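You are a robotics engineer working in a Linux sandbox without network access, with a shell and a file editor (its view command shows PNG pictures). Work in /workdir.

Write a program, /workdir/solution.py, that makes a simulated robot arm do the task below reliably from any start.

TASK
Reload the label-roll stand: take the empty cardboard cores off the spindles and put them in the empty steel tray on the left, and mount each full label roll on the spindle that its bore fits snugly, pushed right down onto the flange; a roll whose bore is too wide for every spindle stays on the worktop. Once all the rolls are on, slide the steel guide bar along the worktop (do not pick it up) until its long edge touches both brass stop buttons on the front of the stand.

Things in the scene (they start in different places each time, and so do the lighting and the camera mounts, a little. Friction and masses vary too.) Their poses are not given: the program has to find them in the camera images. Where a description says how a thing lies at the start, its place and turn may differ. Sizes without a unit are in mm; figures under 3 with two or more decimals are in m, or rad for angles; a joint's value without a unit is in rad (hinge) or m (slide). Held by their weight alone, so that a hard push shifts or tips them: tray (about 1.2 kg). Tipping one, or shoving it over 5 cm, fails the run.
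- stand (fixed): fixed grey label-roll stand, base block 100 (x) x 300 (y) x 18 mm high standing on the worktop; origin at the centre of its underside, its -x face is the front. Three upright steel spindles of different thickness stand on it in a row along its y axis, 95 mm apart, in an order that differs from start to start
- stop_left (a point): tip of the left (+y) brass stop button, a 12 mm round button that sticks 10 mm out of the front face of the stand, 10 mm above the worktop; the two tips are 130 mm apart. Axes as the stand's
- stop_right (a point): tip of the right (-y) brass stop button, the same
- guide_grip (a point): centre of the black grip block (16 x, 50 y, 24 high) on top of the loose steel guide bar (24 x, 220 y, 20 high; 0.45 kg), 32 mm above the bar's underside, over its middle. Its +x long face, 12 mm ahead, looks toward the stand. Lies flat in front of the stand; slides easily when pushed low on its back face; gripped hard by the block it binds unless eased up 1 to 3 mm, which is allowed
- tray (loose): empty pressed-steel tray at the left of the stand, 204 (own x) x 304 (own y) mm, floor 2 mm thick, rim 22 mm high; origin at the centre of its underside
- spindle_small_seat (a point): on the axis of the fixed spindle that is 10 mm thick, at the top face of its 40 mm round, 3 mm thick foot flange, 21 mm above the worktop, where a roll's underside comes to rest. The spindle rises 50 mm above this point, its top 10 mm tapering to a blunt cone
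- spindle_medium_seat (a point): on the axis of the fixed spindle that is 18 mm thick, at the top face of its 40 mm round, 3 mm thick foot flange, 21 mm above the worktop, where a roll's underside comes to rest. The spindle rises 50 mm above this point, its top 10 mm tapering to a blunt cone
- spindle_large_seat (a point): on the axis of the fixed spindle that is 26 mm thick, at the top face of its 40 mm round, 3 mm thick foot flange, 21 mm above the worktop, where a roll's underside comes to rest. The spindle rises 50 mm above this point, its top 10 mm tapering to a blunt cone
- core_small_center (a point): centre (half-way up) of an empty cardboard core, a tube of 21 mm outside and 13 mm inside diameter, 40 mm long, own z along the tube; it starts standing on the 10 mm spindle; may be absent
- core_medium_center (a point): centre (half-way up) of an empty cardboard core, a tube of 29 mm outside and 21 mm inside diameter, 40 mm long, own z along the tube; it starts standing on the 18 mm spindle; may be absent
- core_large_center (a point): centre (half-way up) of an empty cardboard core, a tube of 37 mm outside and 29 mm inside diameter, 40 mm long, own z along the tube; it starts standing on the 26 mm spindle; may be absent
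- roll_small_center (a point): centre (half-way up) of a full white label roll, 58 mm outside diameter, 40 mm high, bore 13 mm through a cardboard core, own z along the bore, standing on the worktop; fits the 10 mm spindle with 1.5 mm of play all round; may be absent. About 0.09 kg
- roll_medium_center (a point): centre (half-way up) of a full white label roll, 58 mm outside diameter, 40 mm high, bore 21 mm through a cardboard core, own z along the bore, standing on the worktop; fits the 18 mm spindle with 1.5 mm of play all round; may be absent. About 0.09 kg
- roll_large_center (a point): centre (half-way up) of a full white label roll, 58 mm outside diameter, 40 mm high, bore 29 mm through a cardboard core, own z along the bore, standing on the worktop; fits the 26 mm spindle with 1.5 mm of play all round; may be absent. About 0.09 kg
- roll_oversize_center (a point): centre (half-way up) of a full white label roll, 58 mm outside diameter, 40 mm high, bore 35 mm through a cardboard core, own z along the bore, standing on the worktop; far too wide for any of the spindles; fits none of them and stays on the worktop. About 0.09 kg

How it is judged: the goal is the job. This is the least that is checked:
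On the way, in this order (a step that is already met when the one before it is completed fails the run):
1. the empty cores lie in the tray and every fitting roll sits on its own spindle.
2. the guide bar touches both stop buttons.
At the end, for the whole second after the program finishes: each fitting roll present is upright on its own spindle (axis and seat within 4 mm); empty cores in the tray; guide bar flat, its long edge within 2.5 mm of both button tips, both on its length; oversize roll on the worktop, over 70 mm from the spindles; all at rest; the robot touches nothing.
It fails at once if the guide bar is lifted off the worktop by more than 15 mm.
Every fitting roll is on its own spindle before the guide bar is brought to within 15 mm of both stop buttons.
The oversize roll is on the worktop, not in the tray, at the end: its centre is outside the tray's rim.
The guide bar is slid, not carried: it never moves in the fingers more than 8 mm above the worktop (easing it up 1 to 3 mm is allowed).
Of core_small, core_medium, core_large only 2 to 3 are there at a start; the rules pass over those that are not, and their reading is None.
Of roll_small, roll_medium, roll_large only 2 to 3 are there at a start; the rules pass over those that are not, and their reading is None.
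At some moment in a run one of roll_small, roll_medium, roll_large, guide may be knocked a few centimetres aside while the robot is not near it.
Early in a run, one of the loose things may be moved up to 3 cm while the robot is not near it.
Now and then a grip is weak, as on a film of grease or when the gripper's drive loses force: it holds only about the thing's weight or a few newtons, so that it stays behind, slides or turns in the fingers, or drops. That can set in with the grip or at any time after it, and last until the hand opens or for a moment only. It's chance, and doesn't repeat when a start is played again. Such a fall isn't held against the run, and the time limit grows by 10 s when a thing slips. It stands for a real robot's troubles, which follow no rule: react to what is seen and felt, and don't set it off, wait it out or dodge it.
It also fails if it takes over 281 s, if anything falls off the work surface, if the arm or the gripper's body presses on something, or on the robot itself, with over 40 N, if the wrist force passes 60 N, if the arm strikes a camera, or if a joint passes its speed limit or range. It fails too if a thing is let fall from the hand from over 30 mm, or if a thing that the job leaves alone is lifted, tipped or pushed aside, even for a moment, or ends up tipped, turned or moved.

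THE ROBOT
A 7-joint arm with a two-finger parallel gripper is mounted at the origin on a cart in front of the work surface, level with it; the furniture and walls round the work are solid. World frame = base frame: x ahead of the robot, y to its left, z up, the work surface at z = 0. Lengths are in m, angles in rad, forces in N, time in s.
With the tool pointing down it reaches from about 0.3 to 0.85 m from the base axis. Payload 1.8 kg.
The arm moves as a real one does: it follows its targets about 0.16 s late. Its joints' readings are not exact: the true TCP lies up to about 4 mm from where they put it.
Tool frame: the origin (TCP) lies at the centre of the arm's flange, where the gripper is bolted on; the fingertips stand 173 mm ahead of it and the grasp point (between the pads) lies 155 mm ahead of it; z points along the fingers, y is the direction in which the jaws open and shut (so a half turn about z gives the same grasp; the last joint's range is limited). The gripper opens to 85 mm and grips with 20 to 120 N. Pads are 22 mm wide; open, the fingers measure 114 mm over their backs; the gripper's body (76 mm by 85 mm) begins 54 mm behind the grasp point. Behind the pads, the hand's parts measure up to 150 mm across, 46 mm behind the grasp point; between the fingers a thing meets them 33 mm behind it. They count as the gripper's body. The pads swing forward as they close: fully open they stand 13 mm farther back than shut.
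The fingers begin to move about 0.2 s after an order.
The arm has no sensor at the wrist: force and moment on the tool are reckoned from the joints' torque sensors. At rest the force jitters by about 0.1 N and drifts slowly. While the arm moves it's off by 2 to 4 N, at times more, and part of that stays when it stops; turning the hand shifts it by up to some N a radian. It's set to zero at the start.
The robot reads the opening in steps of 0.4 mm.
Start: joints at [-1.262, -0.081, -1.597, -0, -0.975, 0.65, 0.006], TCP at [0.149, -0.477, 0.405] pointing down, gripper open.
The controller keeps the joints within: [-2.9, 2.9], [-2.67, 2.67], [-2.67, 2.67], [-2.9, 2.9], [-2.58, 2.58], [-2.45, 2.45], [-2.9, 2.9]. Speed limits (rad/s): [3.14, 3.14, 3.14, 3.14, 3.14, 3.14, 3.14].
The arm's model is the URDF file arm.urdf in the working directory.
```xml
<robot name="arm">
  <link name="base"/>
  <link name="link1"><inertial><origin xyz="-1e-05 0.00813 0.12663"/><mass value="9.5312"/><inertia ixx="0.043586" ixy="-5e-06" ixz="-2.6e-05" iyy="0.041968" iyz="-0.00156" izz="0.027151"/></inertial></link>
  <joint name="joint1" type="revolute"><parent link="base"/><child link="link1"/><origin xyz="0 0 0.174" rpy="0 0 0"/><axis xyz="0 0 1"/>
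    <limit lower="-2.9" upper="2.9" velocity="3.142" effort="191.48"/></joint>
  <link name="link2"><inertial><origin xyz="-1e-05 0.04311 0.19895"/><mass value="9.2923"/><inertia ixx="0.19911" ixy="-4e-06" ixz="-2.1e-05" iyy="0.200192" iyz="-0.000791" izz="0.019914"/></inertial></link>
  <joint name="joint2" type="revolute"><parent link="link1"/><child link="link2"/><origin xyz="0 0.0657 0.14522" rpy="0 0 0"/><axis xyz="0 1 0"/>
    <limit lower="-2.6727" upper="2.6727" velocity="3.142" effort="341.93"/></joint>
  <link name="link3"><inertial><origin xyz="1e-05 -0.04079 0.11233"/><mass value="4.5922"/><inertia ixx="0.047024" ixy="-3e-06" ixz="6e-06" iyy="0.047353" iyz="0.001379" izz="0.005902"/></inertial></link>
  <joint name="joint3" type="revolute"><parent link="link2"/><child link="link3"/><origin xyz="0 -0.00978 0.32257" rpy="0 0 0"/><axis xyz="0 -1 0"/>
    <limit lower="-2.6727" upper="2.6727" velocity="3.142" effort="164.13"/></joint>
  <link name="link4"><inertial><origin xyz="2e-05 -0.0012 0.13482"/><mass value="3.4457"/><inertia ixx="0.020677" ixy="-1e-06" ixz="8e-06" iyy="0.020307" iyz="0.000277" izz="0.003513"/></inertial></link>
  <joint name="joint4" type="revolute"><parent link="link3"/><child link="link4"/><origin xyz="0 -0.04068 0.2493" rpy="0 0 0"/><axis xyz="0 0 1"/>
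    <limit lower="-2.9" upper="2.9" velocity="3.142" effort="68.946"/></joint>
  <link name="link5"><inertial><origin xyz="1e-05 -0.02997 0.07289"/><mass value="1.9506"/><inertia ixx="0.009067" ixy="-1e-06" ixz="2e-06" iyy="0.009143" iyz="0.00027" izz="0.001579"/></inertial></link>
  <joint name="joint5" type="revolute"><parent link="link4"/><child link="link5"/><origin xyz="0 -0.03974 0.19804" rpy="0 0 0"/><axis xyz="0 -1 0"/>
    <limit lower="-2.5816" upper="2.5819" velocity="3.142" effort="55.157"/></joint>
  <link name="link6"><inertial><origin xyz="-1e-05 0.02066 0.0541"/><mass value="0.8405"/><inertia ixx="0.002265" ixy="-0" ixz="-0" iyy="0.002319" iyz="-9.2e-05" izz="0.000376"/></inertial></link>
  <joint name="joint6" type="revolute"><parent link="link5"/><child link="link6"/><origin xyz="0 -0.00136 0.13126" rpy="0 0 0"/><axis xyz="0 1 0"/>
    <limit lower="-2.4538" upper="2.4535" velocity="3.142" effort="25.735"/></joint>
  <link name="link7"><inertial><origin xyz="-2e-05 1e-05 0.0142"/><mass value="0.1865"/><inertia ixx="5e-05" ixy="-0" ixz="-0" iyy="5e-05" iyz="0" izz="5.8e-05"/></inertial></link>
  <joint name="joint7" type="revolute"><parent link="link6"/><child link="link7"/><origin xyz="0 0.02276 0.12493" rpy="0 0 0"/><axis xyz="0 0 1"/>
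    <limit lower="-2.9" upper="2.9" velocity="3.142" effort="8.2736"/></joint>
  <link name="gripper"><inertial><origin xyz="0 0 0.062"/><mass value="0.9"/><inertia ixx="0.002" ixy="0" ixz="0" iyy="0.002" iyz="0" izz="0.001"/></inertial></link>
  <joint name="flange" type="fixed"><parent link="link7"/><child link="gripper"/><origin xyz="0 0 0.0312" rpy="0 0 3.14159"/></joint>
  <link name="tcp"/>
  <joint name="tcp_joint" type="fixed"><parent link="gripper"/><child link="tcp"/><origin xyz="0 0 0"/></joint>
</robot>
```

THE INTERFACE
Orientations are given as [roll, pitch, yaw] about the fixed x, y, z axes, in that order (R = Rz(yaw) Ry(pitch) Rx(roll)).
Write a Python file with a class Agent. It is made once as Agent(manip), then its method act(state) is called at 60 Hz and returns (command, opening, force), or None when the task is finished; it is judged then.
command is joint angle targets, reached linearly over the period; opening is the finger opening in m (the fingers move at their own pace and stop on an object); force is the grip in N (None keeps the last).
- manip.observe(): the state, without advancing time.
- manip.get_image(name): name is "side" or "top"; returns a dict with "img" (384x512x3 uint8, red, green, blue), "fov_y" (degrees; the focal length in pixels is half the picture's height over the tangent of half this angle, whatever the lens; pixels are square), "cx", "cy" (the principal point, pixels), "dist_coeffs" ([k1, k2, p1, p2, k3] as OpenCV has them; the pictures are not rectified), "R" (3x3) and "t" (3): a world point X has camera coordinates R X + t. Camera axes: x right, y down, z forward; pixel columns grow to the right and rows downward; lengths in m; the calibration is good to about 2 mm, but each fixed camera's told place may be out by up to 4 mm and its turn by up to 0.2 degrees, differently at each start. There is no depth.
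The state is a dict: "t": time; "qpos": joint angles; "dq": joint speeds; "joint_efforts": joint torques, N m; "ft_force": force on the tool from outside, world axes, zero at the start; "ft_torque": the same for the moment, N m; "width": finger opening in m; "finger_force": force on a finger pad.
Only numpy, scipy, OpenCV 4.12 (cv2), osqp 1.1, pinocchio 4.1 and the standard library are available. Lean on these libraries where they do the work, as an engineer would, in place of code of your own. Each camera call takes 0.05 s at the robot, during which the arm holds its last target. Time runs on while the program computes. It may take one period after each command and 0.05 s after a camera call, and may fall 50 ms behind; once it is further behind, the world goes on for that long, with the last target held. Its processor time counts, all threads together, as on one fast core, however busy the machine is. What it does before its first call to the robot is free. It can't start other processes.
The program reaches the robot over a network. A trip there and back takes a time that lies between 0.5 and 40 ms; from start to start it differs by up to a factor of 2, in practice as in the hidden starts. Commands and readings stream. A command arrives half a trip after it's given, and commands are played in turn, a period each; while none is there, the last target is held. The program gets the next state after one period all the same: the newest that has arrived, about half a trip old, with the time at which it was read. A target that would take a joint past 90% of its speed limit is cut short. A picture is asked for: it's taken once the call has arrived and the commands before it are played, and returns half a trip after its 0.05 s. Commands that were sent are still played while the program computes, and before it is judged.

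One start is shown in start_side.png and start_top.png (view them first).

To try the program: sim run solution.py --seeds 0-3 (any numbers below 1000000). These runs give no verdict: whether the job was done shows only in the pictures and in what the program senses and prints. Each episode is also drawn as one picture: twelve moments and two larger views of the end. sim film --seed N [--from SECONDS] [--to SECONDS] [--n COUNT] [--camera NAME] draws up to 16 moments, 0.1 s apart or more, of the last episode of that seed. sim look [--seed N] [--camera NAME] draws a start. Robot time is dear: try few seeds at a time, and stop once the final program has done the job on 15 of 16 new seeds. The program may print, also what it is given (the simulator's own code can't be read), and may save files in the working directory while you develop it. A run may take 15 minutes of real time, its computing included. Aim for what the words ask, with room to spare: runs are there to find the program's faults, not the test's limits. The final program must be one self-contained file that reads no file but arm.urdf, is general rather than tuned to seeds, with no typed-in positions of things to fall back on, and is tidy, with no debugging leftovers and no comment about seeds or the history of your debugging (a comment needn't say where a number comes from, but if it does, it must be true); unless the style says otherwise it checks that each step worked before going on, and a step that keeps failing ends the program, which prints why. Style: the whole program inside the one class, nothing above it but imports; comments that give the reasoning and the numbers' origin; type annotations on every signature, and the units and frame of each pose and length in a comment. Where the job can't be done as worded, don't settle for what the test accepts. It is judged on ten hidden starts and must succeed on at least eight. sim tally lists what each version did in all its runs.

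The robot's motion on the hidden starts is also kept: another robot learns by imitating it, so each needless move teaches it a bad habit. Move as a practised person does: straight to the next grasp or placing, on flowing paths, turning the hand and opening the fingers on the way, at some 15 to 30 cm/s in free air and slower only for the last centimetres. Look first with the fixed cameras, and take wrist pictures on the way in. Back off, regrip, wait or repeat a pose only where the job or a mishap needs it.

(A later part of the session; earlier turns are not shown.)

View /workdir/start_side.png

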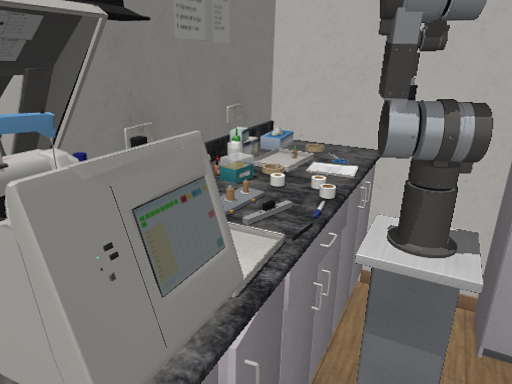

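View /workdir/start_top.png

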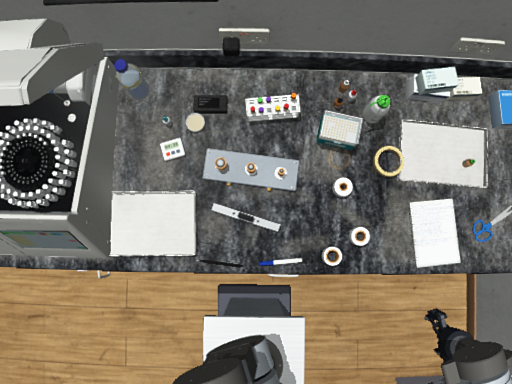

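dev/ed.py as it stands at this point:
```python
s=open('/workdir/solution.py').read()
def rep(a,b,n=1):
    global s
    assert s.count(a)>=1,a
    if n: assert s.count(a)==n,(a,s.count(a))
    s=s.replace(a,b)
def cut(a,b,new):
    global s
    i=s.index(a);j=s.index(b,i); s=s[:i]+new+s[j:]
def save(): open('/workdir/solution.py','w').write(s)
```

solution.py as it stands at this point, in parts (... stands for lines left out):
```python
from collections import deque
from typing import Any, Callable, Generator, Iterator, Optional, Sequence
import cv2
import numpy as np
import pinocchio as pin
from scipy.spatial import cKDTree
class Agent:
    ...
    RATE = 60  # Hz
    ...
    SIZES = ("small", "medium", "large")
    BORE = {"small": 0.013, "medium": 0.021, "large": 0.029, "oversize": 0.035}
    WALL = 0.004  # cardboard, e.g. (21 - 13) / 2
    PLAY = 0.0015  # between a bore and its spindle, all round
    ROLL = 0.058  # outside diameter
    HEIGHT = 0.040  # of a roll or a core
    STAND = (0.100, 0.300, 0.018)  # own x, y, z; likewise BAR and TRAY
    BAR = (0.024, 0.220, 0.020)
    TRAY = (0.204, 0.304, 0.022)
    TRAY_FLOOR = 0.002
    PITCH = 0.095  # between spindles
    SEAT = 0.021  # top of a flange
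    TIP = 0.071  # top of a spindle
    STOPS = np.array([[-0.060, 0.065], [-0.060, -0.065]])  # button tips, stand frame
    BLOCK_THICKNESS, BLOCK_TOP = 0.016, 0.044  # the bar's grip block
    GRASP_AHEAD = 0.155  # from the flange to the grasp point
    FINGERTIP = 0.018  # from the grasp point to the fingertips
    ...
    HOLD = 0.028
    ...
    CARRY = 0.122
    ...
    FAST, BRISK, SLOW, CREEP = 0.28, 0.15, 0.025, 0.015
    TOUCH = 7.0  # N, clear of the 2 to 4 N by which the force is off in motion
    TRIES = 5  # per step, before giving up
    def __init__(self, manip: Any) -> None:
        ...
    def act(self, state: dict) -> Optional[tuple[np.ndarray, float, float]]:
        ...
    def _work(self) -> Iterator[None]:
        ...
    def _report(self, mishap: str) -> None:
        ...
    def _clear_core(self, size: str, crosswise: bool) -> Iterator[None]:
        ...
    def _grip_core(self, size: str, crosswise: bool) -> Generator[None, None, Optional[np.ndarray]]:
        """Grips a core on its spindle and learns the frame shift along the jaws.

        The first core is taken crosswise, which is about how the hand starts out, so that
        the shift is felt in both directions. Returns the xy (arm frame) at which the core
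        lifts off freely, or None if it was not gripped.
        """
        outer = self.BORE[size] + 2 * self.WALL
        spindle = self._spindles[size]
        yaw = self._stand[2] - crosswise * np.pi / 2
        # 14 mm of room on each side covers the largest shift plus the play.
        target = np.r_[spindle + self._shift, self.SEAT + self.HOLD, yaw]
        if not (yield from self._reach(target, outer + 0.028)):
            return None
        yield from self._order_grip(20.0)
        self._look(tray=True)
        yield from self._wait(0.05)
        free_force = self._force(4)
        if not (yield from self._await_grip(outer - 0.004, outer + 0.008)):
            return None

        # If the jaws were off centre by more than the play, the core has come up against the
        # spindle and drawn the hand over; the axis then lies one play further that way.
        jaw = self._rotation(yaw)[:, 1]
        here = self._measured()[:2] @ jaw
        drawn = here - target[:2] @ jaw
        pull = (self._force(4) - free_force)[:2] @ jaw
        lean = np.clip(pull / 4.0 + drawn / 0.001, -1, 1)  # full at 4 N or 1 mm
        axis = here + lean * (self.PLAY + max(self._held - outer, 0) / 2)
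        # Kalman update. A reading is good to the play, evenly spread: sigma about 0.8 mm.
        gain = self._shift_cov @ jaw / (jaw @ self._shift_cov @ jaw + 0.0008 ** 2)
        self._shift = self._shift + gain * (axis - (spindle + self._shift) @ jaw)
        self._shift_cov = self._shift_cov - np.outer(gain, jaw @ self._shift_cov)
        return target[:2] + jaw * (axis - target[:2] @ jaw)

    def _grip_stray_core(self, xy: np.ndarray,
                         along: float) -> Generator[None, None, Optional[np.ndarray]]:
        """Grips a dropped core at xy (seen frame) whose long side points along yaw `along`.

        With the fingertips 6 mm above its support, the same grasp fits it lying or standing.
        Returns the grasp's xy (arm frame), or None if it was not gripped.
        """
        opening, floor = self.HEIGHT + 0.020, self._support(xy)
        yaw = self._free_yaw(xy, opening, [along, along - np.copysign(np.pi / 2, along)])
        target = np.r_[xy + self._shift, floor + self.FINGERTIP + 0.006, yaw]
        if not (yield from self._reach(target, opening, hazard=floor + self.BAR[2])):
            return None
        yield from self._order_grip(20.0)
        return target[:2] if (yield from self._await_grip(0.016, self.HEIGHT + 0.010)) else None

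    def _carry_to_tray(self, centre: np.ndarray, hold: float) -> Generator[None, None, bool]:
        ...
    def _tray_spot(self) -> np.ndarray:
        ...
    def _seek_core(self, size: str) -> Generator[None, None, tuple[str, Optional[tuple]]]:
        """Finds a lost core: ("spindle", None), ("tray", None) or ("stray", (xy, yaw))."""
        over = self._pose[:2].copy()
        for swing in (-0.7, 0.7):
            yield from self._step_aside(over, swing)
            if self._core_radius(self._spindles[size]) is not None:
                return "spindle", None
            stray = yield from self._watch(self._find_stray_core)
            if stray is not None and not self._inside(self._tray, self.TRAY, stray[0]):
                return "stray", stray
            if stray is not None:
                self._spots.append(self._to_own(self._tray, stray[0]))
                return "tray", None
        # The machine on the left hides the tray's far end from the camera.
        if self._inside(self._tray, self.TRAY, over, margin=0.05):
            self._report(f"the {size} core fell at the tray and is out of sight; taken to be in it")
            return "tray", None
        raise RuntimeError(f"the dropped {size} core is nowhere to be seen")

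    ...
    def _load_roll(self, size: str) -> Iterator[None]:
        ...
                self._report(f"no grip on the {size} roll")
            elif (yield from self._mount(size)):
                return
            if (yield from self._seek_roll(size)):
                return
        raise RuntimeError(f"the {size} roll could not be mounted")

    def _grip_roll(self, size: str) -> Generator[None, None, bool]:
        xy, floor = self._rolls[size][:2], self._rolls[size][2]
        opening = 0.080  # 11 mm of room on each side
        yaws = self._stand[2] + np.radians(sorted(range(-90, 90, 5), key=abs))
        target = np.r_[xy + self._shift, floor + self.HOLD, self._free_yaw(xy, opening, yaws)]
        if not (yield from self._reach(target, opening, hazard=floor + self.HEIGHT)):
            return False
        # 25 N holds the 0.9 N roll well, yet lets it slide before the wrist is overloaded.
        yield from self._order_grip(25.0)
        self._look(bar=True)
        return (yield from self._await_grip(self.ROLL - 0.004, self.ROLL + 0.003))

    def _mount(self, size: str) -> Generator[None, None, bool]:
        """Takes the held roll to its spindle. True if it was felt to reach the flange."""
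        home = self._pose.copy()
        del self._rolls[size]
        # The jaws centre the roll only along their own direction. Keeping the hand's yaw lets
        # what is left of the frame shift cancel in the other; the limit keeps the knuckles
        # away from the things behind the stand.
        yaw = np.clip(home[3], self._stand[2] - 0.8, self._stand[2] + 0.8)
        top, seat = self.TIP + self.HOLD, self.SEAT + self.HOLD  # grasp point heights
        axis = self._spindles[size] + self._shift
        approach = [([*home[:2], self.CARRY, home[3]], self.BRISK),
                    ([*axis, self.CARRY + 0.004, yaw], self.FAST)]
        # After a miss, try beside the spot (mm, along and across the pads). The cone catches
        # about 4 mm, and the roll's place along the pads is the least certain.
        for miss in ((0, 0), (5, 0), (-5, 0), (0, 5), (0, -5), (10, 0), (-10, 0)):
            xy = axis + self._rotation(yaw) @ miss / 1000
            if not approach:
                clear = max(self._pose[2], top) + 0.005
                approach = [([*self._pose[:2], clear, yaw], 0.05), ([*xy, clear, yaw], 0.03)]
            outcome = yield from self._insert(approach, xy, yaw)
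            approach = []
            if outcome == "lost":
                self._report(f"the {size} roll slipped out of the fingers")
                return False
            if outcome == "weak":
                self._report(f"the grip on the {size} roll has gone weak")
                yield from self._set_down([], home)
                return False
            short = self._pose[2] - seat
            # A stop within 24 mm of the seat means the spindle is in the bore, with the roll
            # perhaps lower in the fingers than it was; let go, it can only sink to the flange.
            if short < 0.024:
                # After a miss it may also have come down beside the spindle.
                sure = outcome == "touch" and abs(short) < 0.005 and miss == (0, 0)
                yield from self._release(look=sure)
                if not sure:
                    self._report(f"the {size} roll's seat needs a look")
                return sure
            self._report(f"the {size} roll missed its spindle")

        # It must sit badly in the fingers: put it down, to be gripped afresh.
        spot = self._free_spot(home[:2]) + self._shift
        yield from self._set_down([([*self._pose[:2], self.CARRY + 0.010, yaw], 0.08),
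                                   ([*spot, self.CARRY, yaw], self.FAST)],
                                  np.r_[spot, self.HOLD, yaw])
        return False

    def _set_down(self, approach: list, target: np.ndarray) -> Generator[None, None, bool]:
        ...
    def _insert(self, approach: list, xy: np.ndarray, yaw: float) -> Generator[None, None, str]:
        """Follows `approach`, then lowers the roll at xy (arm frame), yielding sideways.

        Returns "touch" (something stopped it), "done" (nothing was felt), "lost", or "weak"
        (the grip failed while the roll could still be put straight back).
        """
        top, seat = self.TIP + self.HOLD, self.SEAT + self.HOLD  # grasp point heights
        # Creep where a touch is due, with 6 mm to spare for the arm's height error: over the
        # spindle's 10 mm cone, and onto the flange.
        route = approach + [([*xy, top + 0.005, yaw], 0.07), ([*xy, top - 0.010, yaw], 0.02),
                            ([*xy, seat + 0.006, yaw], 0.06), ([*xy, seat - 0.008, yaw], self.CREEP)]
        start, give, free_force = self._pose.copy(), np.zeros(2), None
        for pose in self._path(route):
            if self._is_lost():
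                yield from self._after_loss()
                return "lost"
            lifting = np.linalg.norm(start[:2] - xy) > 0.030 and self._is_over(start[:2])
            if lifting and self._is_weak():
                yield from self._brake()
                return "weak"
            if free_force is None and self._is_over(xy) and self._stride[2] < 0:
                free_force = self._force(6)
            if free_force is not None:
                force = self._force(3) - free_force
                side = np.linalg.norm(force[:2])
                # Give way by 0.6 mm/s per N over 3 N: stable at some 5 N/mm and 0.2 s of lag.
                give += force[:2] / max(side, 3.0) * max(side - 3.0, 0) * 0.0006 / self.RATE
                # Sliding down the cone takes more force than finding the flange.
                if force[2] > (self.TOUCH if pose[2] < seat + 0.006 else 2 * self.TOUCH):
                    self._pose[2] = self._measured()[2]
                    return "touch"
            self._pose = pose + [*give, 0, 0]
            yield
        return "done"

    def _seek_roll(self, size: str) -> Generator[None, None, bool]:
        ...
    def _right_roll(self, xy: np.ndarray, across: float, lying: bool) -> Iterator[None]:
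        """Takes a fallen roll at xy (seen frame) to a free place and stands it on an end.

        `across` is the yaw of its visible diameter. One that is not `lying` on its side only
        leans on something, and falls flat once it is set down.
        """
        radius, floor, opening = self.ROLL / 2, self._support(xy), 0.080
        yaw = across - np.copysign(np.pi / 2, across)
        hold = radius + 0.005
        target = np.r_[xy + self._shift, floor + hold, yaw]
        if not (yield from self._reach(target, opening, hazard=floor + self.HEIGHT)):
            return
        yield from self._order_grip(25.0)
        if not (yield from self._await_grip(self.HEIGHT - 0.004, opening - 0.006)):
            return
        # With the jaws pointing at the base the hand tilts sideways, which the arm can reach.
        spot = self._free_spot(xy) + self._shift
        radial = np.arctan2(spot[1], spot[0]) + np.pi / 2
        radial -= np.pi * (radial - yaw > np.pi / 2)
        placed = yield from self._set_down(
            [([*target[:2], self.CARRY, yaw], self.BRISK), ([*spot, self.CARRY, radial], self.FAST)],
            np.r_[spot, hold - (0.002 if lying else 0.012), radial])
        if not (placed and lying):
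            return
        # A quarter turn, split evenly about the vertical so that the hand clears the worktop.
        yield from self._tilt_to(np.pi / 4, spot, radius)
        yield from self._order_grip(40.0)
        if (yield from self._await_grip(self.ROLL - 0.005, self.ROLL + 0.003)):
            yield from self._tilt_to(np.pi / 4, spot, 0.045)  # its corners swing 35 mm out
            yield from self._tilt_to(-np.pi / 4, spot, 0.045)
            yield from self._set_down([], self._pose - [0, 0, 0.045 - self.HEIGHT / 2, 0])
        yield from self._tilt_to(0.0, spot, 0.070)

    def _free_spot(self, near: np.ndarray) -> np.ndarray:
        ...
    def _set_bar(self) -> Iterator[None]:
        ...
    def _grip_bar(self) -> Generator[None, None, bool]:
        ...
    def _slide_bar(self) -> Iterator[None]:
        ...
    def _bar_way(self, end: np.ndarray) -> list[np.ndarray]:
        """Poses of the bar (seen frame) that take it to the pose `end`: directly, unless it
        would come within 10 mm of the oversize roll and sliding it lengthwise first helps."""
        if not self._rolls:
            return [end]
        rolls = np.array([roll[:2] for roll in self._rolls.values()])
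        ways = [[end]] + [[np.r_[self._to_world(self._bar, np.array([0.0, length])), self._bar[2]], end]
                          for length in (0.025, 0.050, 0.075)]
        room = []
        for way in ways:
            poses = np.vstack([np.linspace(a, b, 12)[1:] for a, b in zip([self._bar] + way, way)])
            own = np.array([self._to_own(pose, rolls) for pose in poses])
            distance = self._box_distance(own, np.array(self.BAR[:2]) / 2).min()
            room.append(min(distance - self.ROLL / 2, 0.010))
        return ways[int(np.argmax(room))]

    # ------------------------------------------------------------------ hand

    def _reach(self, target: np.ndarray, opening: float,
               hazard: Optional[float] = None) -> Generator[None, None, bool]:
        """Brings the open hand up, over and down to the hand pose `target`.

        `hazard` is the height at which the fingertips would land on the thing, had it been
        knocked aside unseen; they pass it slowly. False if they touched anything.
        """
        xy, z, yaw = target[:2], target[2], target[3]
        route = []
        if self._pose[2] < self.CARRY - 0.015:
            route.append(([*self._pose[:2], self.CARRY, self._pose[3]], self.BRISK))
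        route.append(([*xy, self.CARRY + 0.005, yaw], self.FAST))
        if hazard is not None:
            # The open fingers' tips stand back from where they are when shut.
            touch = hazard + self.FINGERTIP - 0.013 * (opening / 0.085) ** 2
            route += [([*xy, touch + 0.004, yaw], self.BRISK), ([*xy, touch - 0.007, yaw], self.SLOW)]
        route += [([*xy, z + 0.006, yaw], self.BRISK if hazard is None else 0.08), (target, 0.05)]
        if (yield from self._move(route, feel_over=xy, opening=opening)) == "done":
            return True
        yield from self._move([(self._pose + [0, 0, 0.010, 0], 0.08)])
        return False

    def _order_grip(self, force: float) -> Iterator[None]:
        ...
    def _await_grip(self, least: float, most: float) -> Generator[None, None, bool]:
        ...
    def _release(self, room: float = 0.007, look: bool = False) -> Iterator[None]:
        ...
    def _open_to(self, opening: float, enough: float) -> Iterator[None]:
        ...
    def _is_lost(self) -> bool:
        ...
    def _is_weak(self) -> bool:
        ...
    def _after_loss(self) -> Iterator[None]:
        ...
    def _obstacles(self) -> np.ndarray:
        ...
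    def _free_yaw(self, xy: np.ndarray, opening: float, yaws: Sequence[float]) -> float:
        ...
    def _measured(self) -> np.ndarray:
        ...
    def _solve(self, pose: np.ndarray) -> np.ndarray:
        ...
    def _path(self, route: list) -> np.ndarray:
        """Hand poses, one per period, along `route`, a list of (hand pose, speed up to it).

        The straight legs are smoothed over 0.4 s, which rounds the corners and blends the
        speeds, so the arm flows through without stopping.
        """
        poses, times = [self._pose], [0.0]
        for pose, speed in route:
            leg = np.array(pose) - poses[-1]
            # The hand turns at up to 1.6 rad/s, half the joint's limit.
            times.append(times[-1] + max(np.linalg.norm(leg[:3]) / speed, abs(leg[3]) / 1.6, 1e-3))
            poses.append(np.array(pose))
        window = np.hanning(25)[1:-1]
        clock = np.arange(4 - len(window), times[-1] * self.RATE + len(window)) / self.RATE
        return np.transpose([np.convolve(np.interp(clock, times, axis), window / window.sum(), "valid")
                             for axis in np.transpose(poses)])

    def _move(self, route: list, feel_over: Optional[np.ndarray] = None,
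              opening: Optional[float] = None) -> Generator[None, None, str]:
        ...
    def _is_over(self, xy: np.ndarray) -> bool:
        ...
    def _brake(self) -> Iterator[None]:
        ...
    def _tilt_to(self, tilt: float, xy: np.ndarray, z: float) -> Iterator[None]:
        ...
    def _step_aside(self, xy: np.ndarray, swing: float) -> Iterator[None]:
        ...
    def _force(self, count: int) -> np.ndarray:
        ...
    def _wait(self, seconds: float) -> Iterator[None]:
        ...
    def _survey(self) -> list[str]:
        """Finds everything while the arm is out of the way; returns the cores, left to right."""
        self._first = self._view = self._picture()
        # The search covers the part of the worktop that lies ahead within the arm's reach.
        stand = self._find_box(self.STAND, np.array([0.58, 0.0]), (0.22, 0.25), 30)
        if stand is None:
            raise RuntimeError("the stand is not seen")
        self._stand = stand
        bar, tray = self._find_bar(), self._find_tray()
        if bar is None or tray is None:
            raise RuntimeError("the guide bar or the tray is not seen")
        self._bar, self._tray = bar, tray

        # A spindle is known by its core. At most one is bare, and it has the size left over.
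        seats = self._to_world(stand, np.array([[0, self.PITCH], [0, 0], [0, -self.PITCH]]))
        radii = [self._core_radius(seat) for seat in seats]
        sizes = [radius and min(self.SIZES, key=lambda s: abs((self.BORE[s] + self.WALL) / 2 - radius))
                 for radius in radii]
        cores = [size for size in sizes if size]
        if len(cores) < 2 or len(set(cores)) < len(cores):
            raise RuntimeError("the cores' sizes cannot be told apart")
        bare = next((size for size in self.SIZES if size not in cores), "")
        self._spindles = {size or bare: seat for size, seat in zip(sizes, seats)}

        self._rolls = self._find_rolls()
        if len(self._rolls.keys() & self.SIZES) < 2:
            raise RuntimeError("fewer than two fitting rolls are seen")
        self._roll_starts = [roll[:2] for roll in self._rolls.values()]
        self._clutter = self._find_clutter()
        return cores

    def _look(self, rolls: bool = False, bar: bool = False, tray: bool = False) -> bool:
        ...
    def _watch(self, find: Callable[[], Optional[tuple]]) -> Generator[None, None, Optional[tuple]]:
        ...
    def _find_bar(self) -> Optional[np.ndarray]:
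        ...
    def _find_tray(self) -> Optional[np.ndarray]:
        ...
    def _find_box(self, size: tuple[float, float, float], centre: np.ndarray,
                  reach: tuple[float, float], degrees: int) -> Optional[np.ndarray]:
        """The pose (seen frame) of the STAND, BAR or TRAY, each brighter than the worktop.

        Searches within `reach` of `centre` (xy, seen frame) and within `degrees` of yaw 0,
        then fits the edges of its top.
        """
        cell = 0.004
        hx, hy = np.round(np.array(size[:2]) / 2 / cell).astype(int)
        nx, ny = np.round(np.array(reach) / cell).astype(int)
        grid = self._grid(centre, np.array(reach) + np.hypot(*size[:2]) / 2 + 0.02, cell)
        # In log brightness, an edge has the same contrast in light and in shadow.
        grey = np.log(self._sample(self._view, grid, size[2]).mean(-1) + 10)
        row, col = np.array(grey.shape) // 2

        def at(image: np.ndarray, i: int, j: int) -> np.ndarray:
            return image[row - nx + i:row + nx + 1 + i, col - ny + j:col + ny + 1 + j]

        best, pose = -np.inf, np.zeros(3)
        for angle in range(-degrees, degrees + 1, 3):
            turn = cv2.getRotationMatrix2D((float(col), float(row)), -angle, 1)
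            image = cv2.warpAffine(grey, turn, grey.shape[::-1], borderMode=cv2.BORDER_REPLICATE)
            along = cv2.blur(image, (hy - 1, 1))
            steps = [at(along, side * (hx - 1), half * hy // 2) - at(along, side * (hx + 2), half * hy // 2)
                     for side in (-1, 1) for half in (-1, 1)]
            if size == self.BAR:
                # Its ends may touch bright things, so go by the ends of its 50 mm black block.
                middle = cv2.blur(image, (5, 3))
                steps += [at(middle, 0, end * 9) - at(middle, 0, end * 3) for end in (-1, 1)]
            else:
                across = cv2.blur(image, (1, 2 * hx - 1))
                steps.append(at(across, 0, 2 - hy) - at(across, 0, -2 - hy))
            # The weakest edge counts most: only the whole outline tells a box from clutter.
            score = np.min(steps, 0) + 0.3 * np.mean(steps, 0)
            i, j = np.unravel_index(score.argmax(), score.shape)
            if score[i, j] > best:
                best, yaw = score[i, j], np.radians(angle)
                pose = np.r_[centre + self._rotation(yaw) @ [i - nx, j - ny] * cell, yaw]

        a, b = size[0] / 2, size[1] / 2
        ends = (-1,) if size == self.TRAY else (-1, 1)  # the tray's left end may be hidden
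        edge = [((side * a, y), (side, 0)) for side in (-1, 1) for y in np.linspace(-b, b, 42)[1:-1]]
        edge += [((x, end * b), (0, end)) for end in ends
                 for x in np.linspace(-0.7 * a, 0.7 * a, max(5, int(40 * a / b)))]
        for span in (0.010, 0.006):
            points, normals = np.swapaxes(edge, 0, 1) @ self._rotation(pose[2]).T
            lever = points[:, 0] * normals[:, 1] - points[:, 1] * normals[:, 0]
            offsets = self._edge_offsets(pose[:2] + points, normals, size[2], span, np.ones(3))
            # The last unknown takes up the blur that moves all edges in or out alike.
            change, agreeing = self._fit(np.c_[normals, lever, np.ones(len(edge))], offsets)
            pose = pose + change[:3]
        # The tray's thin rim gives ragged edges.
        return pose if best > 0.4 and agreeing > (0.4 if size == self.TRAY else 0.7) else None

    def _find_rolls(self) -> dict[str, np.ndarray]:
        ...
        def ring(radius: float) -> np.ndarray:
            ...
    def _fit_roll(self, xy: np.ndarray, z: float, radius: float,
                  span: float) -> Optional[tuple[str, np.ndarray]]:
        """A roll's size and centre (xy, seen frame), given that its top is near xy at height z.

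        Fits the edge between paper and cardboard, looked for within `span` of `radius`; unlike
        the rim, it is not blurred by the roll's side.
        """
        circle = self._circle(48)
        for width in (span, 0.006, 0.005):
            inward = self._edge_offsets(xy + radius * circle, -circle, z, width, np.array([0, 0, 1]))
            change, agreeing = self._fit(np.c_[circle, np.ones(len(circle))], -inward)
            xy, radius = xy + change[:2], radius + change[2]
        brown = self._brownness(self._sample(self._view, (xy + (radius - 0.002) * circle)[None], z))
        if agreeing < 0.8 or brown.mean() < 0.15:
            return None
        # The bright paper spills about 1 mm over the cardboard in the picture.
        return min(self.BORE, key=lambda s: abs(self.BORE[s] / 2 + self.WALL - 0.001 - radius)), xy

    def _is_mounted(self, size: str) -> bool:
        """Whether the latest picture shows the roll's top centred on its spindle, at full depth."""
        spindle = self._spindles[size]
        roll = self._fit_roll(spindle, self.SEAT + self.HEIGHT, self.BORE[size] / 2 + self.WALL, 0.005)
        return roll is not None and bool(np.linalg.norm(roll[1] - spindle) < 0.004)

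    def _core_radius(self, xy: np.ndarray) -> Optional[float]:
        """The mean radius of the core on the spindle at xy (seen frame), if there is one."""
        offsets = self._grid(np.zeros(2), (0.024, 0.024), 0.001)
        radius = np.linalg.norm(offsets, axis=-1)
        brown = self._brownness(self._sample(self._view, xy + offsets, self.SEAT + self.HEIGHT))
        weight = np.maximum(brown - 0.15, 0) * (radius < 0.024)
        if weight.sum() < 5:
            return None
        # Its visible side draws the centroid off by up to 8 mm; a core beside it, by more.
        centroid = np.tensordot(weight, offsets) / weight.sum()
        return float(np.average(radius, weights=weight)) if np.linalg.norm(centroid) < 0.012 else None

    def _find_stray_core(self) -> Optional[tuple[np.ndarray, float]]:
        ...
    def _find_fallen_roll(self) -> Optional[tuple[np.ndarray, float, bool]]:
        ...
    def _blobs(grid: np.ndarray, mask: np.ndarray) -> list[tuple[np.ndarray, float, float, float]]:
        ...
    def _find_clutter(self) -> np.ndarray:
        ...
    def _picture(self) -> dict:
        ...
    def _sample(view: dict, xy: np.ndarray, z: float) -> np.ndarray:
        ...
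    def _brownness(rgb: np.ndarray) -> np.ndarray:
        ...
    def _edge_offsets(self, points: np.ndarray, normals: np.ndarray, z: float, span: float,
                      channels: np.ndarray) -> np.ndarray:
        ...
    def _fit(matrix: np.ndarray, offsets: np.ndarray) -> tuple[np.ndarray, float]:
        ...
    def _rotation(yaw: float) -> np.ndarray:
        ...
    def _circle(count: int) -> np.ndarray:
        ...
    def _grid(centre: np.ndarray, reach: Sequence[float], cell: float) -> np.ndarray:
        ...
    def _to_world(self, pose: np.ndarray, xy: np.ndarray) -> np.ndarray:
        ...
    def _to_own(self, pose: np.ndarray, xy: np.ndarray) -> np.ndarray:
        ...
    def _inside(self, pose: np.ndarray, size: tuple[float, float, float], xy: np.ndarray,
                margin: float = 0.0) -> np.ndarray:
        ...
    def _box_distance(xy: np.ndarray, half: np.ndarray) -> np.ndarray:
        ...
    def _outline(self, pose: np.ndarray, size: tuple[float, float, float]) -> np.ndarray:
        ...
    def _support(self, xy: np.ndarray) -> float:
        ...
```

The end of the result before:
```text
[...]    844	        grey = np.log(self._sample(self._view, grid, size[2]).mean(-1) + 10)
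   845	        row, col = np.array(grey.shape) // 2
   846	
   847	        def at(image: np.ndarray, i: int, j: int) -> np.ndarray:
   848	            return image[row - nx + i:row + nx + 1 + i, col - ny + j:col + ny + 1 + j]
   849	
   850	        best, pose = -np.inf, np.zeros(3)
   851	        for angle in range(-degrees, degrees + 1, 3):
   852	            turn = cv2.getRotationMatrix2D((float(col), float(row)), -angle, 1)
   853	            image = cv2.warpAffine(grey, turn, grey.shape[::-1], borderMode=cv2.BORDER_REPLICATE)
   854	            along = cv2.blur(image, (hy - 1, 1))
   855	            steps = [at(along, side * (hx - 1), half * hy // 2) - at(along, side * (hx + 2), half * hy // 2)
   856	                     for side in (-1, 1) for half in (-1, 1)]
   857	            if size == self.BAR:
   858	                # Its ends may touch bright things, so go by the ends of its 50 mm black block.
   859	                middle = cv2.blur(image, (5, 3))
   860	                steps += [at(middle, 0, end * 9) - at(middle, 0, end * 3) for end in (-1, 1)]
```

```bash
cd /workdir/dev; python3 - <<'E'
from ed import *
rep('''        # Creep where a touch is due, with 6 mm to spare for the arm's height error: over the
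        # spindle's 10 mm cone, and onto the flange.
        route = approach + [([*xy, top + 0.005, yaw], 0.07), ([*xy, top - 0.010, yaw], 0.02),
                            ([*xy, seat + 0.006, yaw], 0.06), ([*xy, seat - 0.008, yaw], self.CREEP)]
''','''        # Go slowly where a touch is due, from 5 or 6 mm early for the arm's height error: over
        # the spindle's 10 mm cone, and onto the flange.
        route = approach + [([*xy, top + 0.005, yaw], 0.07),
                            ([*xy, top - 0.010, yaw], 0.02),
                            ([*xy, seat + 0.006, yaw], 0.06),
                            ([*xy, seat - 0.008, yaw], self.CREEP)]
''')
rep("        # about 4 mm, and the roll's place","        # 4 mm or more, and the roll's place")
rep('''            [([*target[:2], self.CARRY, yaw], self.BRISK), ([*spot, self.CARRY, radial], self.FAST)],
''','''            [([*target[:2], self.CARRY, yaw], self.BRISK),
             ([*spot, self.CARRY, radial], self.FAST)],
''')
rep('''        ways = [[end]] + [[np.r_[self._to_world(self._bar, np.array([0.0, length])), self._bar[2]], end]
                          for length in (0.025, 0.050, 0.075)]
''','''        sidesteps = self._to_world(self._bar, np.array([[0, 0.025], [0, 0.050], [0, 0.075]]))
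        ways = [[end]] + [[np.r_[xy, self._bar[2]], end] for xy in sidesteps]
''')
rep('''            route += [([*xy, touch + 0.004, yaw], self.BRISK), ([*xy, touch - 0.007, yaw], self.SLOW)]
''','''            route += [([*xy, touch + 0.004, yaw], self.BRISK),
                      ([*xy, touch - 0.007, yaw], self.SLOW)]
''')
rep('''        `hazard` is the height at which the fingertips would land on the thing, had it been
        knocked aside unseen; they pass it slowly. False if they touched anything.
''','''        `hazard` is a height (above the worktop) at which the fingertips might land on something,
        such as a roll knocked aside unseen; they pass it slowly. False if they touched anything.
''')
rep('''        if not (yield from self._reach(target, opening, hazard=floor + self.BAR[2])):
''','''        # It may lie against the bar, the stand or the tray, which are all about as high.
        if not (yield from self._reach(target, opening, hazard=floor + self.BAR[2])):
''')
rep('''        window = np.hanning(25)[1:-1]
''','''        window = np.hanning(25)[1:-1]
        window /= window.sum()
''')
rep("window / window.sum(), \"valid\")","window, \"valid\")")
cut("        radii = [self._core_radius","        cores = [size for",'''        sizes = [self._core_size(seat) for seat in seats]
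''')
rep("self._core_radius(self._spindles[size]) is not None","self._core_size(self._spindles[size]) is not None")
rep('''    def _core_radius(self, xy: np.ndarray) -> Optional[float]:
        """The mean radius of the core''','''    def _core_size(self, xy: np.ndarray) -> Optional[str]:
        """The size of the core''')
rep('''        centroid = np.tensordot(weight, offsets) / weight.sum()
        return float(np.average(radius, weights=weight)) if np.linalg.norm(centroid) < 0.012 else None
''','''        if np.linalg.norm(np.tensordot(weight, offsets) / weight.sum()) > 0.012:
            return None
        mean = np.average(radius, weights=weight)  # that of the middle of its wall
        return min(self.SIZES, key=lambda size: abs((self.BORE[size] + self.WALL) / 2 - mean))
''')
rep('''            steps = [at(along, side * (hx - 1), half * hy // 2) - at(along, side * (hx + 2), half * hy // 2)
                     for side in (-1, 1) for half in (-1, 1)]
''','''            # The step in brightness from outside to inside, over each half of each long edge.
            steps = [at(along, side * (hx - 1), half) - at(along, side * (hx + 2), half)
                     for side in (-1, 1) for half in (-hy // 2, hy // 2)]
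''')
rep('''        edge = [((side * a, y), (side, 0)) for side in (-1, 1) for y in np.linspace(-b, b, 42)[1:-1]]
''','''        edge = [((side * a, y), (side, 0)) for side in (-1, 1)
                for y in np.linspace(-b, b, 42)[1:-1]]
''')
rep('''        circle = self._circle(48)
''','''        circle, blue = self._circle(48), np.array([0, 0, 1])
''')
rep("z, width, np.array([0, 0, 1]))","z, width, blue)")
rep('''        return min(self.BORE, key=lambda s: abs(self.BORE[s] / 2 + self.WALL - 0.001 - radius)), xy''','''        bore = 2 * (radius + 0.001 - self.WALL)
        return min(self.BORE, key=lambda size: abs(self.BORE[size] - bore)), xy''')
rep('''        spindle = self._spindles[size]
        roll = self._fit_roll(spindle, self.SEAT + self.HEIGHT, self.BORE[size] / 2 + self.WALL, 0.005)
''','''        spindle, radius = self._spindles[size], self.BORE[size] / 2 + self.WALL
        roll = self._fit_roll(spindle, self.SEAT + self.HEIGHT, radius, 0.005)
''')
rep('''    def _grip_roll(self, size: str) -> Generator[None, None, bool]:
''','''    def _grip_roll(self, size: str) -> Generator[None, None, bool]:
        """Grips a standing roll, the jaws as nearly along the stand as its neighbours allow."""
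''')
save()
E
cd ..; awk 'length>100{print FNR": "$0}' solution.py; sed -n '860,$p' solution.py; sim run solution.py --seeds 100-107
```

```text
1030:         for pose, size in ((self._stand, self.STAND), (self._bar, self.BAR), (self._tray, self.TRAY)):
            # The step in brightness from outside to inside, over each half of each long edge.
            steps = [at(along, side * (hx - 1), half) - at(along, side * (hx + 2), half)
                     for side in (-1, 1) for half in (-hy // 2, hy // 2)]
            if size == self.BAR:
                # Its ends may touch bright things, so go by the ends of its 50 mm black block.
                middle = cv2.blur(image, (5, 3))
                steps += [at(middle, 0, end * 9) - at(middle, 0, end * 3) for end in (-1, 1)]
            else:
                across = cv2.blur(image, (1, 2 * hx - 1))
                steps.append(at(across, 0, 2 - hy) - at(across, 0, -2 - hy))
            # The weakest edge counts most: only the whole outline tells a box from clutter.
            score = np.min(steps, 0) + 0.3 * np.mean(steps, 0)
            i, j = np.unravel_index(score.argmax(), score.shape)
            if score[i, j] > best:
                best, yaw = score[i, j], np.radians(angle)
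                pose = np.r_[centre + self._rotation(yaw) @ [i - nx, j - ny] * cell, yaw]

        a, b = size[0] / 2, size[1] / 2
        ends = (-1,) if size == self.TRAY else (-1, 1)  # the tray's left end may be hidden
        edge = [((side * a, y), (side, 0)) for side in (-1, 1)
                for y in np.linspace(-b, b, 42)[1:-1]]
        edge += [((x, end * b), (0, end)) for end in ends
                 for x in np.linspace(-0.7 * a, 0.7 * a, max(5, int(40 * a / b)))]
        for span in (0.010, 0.006):
            points, normals = np.swapaxes(edge, 0, 1) @ self._rotation(pose[2]).T
            lever = points[:, 0] * normals[:, 1] - points[:, 1] * normals[:, 0]
            offsets = self._edge_offsets(pose[:2] + points, normals, size[2], span, np.ones(3))
            # The last unknown takes up the blur that moves all edges in or out alike.
            change, agreeing = self._fit(np.c_[normals, lever, np.ones(len(edge))], offsets)
            pose = pose + change[:3]
        # The tray's thin rim gives ragged edges.
        return pose if best > 0.4 and agreeing > (0.4 if size == self.TRAY else 0.7) else None

    def _find_rolls(self) -> dict[str, np.ndarray]:
        """The rolls that stand free, by size: the centre of each underside, xyz, seen frame."""
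        cell, pad = 0.003, 12
        grid = self._grid(np.array([0.52, -0.15]), (0.25, 0.48), cell)
        # In blue, a roll's top is a bright ring round dark cardboard, on a ground no brighter.
        blue = np.log(self._sample(self._view, grid, self.HEIGHT)[..., 2] + 10)
        padded = np.pad(blue, pad, mode="edge")

        def ring(radius: float) -> np.ndarray:
            corners = pad + np.round(self._circle(16) * radius / cell).astype(int)
            return np.array([padded[i:i + blue.shape[0], j:j + blue.shape[1]] for i, j in corners])

        white = ring(0.025)  # between the widest cardboard (21.5 mm) and the rim (29 mm)
        cardboard = np.min([ring((bore + self.WALL) / 2).mean(0) for bore in self.BORE.values()], 0)
        score = np.minimum(white.min(0) - cardboard, (white - ring(0.035)).mean(0) + 0.5)
        # An empty core on the tray's bright floor looks just the same.
        score[self._inside(self._tray, self.TRAY, grid)] = 0
        rolls: dict[str, np.ndarray] = {}
        for _ in range(8):
            peak = np.unravel_index(score.argmax(), score.shape)
            if score[peak] < 0.3:
                break
            cv2.circle(score, (int(peak[1]), int(peak[0])), round(0.045 / cell), 0.0, -1)
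            floor = self._support(grid[peak])
            roll = self._fit_roll(grid[peak], floor + self.HEIGHT, 0.016, 0.011)
            if roll and all(np.linalg.norm(roll[1] - xy) > 0.020 for xy in self._spindles.values()):
                # One that has stayed put keeps its name, however a shadow makes it look.
                same = [size for size, xyz in self._rolls.items()
                        if np.linalg.norm(xyz[:2] - roll[1]) < 0.008]
                rolls.setdefault(same[0] if same else roll[0], np.r_[roll[1], floor])
        return rolls

    def _fit_roll(self, xy: np.ndarray, z: float, radius: float,
                  span: float) -> Optional[tuple[str, np.ndarray]]:
        """A roll's size and centre (xy, seen frame), given that its top is near xy at height z.

        Fits the edge between paper and cardboard, looked for within `span` of `radius`; unlike
        the rim, it is not blurred by the roll's side.
        """
        circle, blue = self._circle(48), np.array([0, 0, 1])
        for width in (span, 0.006, 0.005):
            inward = self._edge_offsets(xy + radius * circle, -circle, z, width, blue)
            change, agreeing = self._fit(np.c_[circle, np.ones(len(circle))], -inward)
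            xy, radius = xy + change[:2], radius + change[2]
        brown = self._brownness(self._sample(self._view, (xy + (radius - 0.002) * circle)[None], z))
        if agreeing < 0.8 or brown.mean() < 0.15:
            return None
        # The bright paper spills about 1 mm over the cardboard in the picture.
        bore = 2 * (radius + 0.001 - self.WALL)
        return min(self.BORE, key=lambda size: abs(self.BORE[size] - bore)), xy

    def _is_mounted(self, size: str) -> bool:
        """Whether the latest picture shows the roll's top centred on its spindle, at full depth."""
        spindle, radius = self._spindles[size], self.BORE[size] / 2 + self.WALL
        roll = self._fit_roll(spindle, self.SEAT + self.HEIGHT, radius, 0.005)
        return roll is not None and bool(np.linalg.norm(roll[1] - spindle) < 0.004)

    def _core_size(self, xy: np.ndarray) -> Optional[str]:
        """The size of the core on the spindle at xy (seen frame), if there is one."""
        offsets = self._grid(np.zeros(2), (0.024, 0.024), 0.001)
        radius = np.linalg.norm(offsets, axis=-1)
        brown = self._brownness(self._sample(self._view, xy + offsets, self.SEAT + self.HEIGHT))
        weight = np.maximum(brown - 0.15, 0) * (radius < 0.024)
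        if weight.sum() < 5:
            return None
        # Its visible side draws the centroid off by up to 8 mm; a core beside it, by more.
        if np.linalg.norm(np.tensordot(weight, offsets) / weight.sum()) > 0.012:
            return None
        mean = np.average(radius, weights=weight)  # that of the middle of its wall
        return min(self.SIZES, key=lambda size: abs((self.BORE[size] + self.WALL) / 2 - mean))

    def _find_stray_core(self) -> Optional[tuple[np.ndarray, float]]:
        """Cardboard that was not there at first and belongs to nothing known.

        Returns its xy and the yaw of its long side, seen frame.
        """
        grid = self._grid(np.array([0.58, 0.05]), (0.30, 0.50), 0.002)
        now, first = (self._brownness(self._sample(view, grid, 0.018))
                      for view in (self._view, self._first))
        mask = (now > 0.2) & (cv2.dilate(first, np.ones((3, 3))) < 0.2)
        known = [roll[:2] for roll in self._rolls.values()]
        known += [self._to_world(self._tray, spot) for spot in self._spots]
        for centre, short, _, yaw in self._blobs(grid, mask):
            if short > 0.012 and all(np.linalg.norm(centre - xy) > 0.022 for xy in known):
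                return centre, yaw
        return None

    def _find_fallen_roll(self) -> Optional[tuple[np.ndarray, float, bool]]:
        """A roll-sized white patch that belongs to nothing known.

        Returns its xy, the yaw of its long side (seen frame) and whether it lies on its side.
        """
        grid = self._grid(np.array([0.54, -0.15]), (0.24, 0.42), 0.002)
        rgb = self._sample(self._view, grid, self.HEIGHT)
        grey, first = rgb.mean(-1), self._sample(self._first, grid, self.HEIGHT).mean(-1)
        # White, and either newly so or where a roll stood in the first picture.
        mask = grey > first + 25
        for xy in self._roll_starts:
            mask |= np.linalg.norm(grid - xy, axis=-1) < self.ROLL / 2 + 0.004
        mask &= grey > 0.65 * np.percentile(first, 99)
        mask &= ~self._inside(self._bar, self.BAR, grid, margin=0.004)
        taken = [roll[:2] for roll in self._rolls.values()]
        taken += [xy for size, xy in self._spindles.items() if self._is_mounted(size)]
        for xy in taken:
            mask &= np.linalg.norm(grid - xy, axis=-1) > self.ROLL / 2 + 0.004
        for centre, short, long, yaw in self._blobs(grid, mask):
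            if short > 0.030 and 0.044 < long < 0.075:
                # Unless it lies on its side, the bore shows near the middle.
                middle = np.linalg.norm(grid - centre, axis=-1) < 0.016
                return centre, yaw, bool(np.mean(self._brownness(rgb[middle]) > 0.2) < 0.1)
        return None

    @staticmethod
    def _blobs(grid: np.ndarray, mask: np.ndarray) -> list[tuple[np.ndarray, float, float, float]]:
        """The patches of `mask` over the points `grid`, largest first, as rectangles: centre xy,
        short side, long side, and its yaw (within a quarter turn of 0), in the grid's frame."""
        patches = cv2.morphologyEx(mask.astype(np.uint8), cv2.MORPH_CLOSE, np.ones((3, 3)))
        patches = cv2.morphologyEx(patches, cv2.MORPH_OPEN, np.ones((3, 3)))
        contours, _ = cv2.findContours(patches, cv2.RETR_EXTERNAL, cv2.CHAIN_APPROX_NONE)
        blobs = []
        for contour in sorted(contours, key=cv2.contourArea, reverse=True):
            outline = grid[contour[:, 0, 1], contour[:, 0, 0]].astype(np.float32)
            centre, sides, angle = cv2.minAreaRect(outline)
            yaw = np.radians((angle + 90 * (sides[1] > sides[0]) + 90) % 180 - 90)
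            blobs.append((np.array(centre), min(sides), max(sides), float(yaw)))
        return blobs

    def _find_clutter(self) -> np.ndarray:
        """Points (xy, seen frame) of the bright or coloured things that are not part of the job."""
        grid = self._grid(np.array([0.56, -0.05]), (0.25, 0.58), 0.004)
        rgb = cv2.blur(self._sample(self._view, grid, 0.020), (3, 3))
        grey = rgb.mean(-1)
        worktop = np.percentile(grey, 35)  # most of the area is bare
        coloured = np.ptp(rgb, axis=-1) > 0.3 * (rgb.max(-1) + 10)
        stain = (self._brownness(rgb) > 0.1) & (grey < 1.5 * worktop)
        points = grid[(grey > 1.9 * worktop) | (coloured & ~stain)]
        keep = np.ones(len(points), bool)
        for pose, size in ((self._stand, self.STAND), (self._bar, self.BAR), (self._tray, self.TRAY)):
            keep &= ~self._inside(pose, size, points, margin=0.015)
        for roll in self._rolls.values():
            keep &= np.linalg.norm(points - roll[:2], axis=1) > self.ROLL / 2 + 0.012
        return points[keep]

    # ------------------------------------------------------------------ pictures

    def _picture(self) -> dict:
        """A top picture with its calibration. The side camera sees only part of the stand."""
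        view = dict(self._manip.get_image("top"))
        view["rgb"] = view["img"].astype(np.float32)
        return view

    @staticmethod
    def _sample(view: dict, xy: np.ndarray, z: float) -> np.ndarray:
        """The colours at a 2-D array of points xy at height z (seen frame)."""
        camera = xy @ view["R"][:, :2].T + (z * view["R"][:, 2] + view["t"])
        x, y = (camera[..., :2] / camera[..., 2:]).astype(np.float32).transpose(2, 0, 1)
        k1, k2, p1, p2, k3 = map(float, view["dist_coeffs"])
        focal = float(view["img"].shape[0] / 2 / np.tan(np.radians(view["fov_y"]) / 2))
        r2 = x * x + y * y
        radial = 1 + r2 * (k1 + r2 * (k2 + r2 * k3))
        u = focal * (x * radial + 2 * p1 * x * y + p2 * (r2 + 2 * x * x)) + float(view["cx"])
        v = focal * (y * radial + 2 * p2 * x * y + p1 * (r2 + 2 * y * y)) + float(view["cy"])
        return cv2.remap(view["rgb"], u, v, cv2.INTER_LINEAR, borderMode=cv2.BORDER_REPLICATE)

    @staticmethod
    def _brownness(rgb: np.ndarray) -> np.ndarray:
        """Red over blue, whatever the light: about 0.3 on cardboard, near 0 on grey or white."""
        return (rgb[..., 0] - rgb[..., 2]) / (rgb[..., 0] + rgb[..., 2] + 20)

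    def _edge_offsets(self, points: np.ndarray, normals: np.ndarray, z: float, span: float,
                      channels: np.ndarray) -> np.ndarray:
        """How far along its normal, within `span`, the picture darkens most steeply from each
        point (xy at height z, seen frame); `channels` weighs red, green and blue."""
        steps = np.arange(-span, span + 1e-6, 0.0005)
        profiles = self._sample(self._view, points[:, None] + steps[:, None] * normals[:, None], z)
        fall = -np.gradient(cv2.GaussianBlur(profiles @ channels.astype(float), (9, 1), 2), axis=1)
        # The centroid of the steepest part resolves a small fraction of the 3 mm pixel.
        near = np.abs(steps - steps[fall.argmax(1)][:, None]) < 0.004
        weight = np.maximum(fall - 0.6 * np.abs(fall.max(1, keepdims=True)), 0) * near + 1e-9
        return weight @ steps / weight.sum(1)

    @staticmethod
    def _fit(matrix: np.ndarray, offsets: np.ndarray) -> tuple[np.ndarray, float]:
        """Least squares that discounts outliers; also the share of `offsets` met to 1.5 mm."""
        weight = np.ones(len(offsets))
        for _ in range(6):
            solution = np.linalg.lstsq(matrix * weight[:, None], offsets * weight, rcond=None)[0]
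            residual = offsets - matrix @ solution
            weight = 1 / np.hypot(1, residual / 0.0008)
        return solution, float(np.mean(np.abs(residual) < 0.0015))

    # ------------------------------------------------------------------ plane geometry

    @staticmethod
    def _rotation(yaw: float) -> np.ndarray:
        return np.array([[np.cos(yaw), -np.sin(yaw)], [np.sin(yaw), np.cos(yaw)]])

    @staticmethod
    def _circle(count: int) -> np.ndarray:
        """Unit vectors spread evenly round a circle."""
        angles = np.arange(count) * 2 * np.pi / count
        return np.c_[np.cos(angles), np.sin(angles)]

    @staticmethod
    def _grid(centre: np.ndarray, reach: Sequence[float], cell: float) -> np.ndarray:
        """Points xy, `cell` apart, within `reach` (x, y) of `centre` and in the same frame."""
        nx, ny = np.round(np.array(reach) / cell).astype(int)
        return centre + cell * np.mgrid[-nx:nx + 1, -ny:ny + 1].transpose(1, 2, 0)

    def _to_world(self, pose: np.ndarray, xy: np.ndarray) -> np.ndarray:
        """Points from the own frame of a thing at `pose` into the seen frame."""
        return pose[:2] + xy @ self._rotation(pose[2]).T

    def _to_own(self, pose: np.ndarray, xy: np.ndarray) -> np.ndarray:
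        """Points from the seen frame into the own frame of a thing at `pose`."""
        return (xy - pose[:2]) @ self._rotation(pose[2])

    def _inside(self, pose: np.ndarray, size: tuple[float, float, float], xy: np.ndarray,
                margin: float = 0.0) -> np.ndarray:
        """Which points xy (seen frame) lie over a box of `size` at `pose`, grown by `margin`."""
        return np.all(np.abs(self._to_own(pose, xy)) < np.array(size[:2]) / 2 + margin, axis=-1)

    @staticmethod
    def _box_distance(xy: np.ndarray, half: np.ndarray) -> np.ndarray:
        """How far points xy, in a rectangle's own frame, lie outside it (negative: inside)."""
        outside = np.abs(xy) - half
        return np.linalg.norm(np.maximum(outside, 0), axis=-1) + np.minimum(outside.max(-1), 0)

    def _outline(self, pose: np.ndarray, size: tuple[float, float, float]) -> np.ndarray:
        """Points xy (seen frame) round the edge of a box of `size` at `pose`."""
        circle = self._circle(160)
        return self._to_world(pose, circle / np.abs(circle).max(1, keepdims=True) * size[:2] / 2)

    def _support(self, xy: np.ndarray) -> float:
        """The height of what a thing at xy (seen frame) rests on: the stand or the worktop."""
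        return self.STAND[2] if self._inside(self._stand, self.STAND, xy) else 0.0
seed 100: ran (45.67 s)
  peaks (forces smoothed over 0.04 s; joint_speed as a share of its limit): {'wrist_N': 14.04, 'joint_speed': 0.56}
  printed:
    Done at 44.3 s.
seed 101: ran (38.33 s)
  peaks (forces smoothed over 0.04 s; joint_speed as a share of its limit): {'wrist_N': 11.72, 'joint_speed': 0.43}
  printed:
    Done at 37.0 s.
seed 102: ran (51.58 s)
  peaks (forces smoothed over 0.04 s; joint_speed as a share of its limit): {'wrist_N': 12.41, 'joint_speed': 0.57}
  printed:
    Done at 50.2 s.
seed 103: ran (46.32 s)
  peaks (forces smoothed over 0.04 s; joint_speed as a share of its limit): {'wrist_N': 23.33, 'joint_speed': 0.47}
  printed:
    Done at 45.0 s.
seed 104: ran (39.27 s)
  peaks (forces smoothed over 0.04 s; joint_speed as a share of its limit): {'wrist_N': 11.95, 'joint_speed': 0.59}
  printed:
    Done at 37.9 s.
seed 105: ran (49.25 s)
  peaks (forces smoothed over 0.04 s; joint_speed as a share of its limit): {'wrist_N': 15.03, 'joint_speed': 0.58}
  printed:
    Done at 47.9 s.
seed 106: ran (61.63 s)
  peaks (forces smoothed over 0.04 s; joint_speed as a share of its limit): {'wrist_N': 13.69, 'joint_speed': 0.59}
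  printed:
    33.8 s: the grip on the small roll has gone weak.
    Done at 60.3 s.
seed 107: ran (46.92 s)
  peaks (forces smoothed over 0.04 s; joint_speed as a share of its limit): {'wrist_N': 11.27, 'joint_speed': 0.56}
  printed:
    Done at 45.6 s.
seed 100 drawn, picture: /workdir/pics/film_43_100.png
seed 101 drawn, picture: /workdir/pics/film_43_101.png
seed 102 drawn, picture: /workdir/pics/film_43_102.png
seed 103 drawn, picture: /workdir/pics/film_43_103.png
seed 104 drawn, picture: /workdir/pics/film_43_104.png
seed 105 drawn, picture: /workdir/pics/film_43_105.png
seed 106 drawn, picture: /workdir/pics/film_43_106.png
seed 107 drawn, picture: /workdir/pics/film_43_107.png
8 run
```

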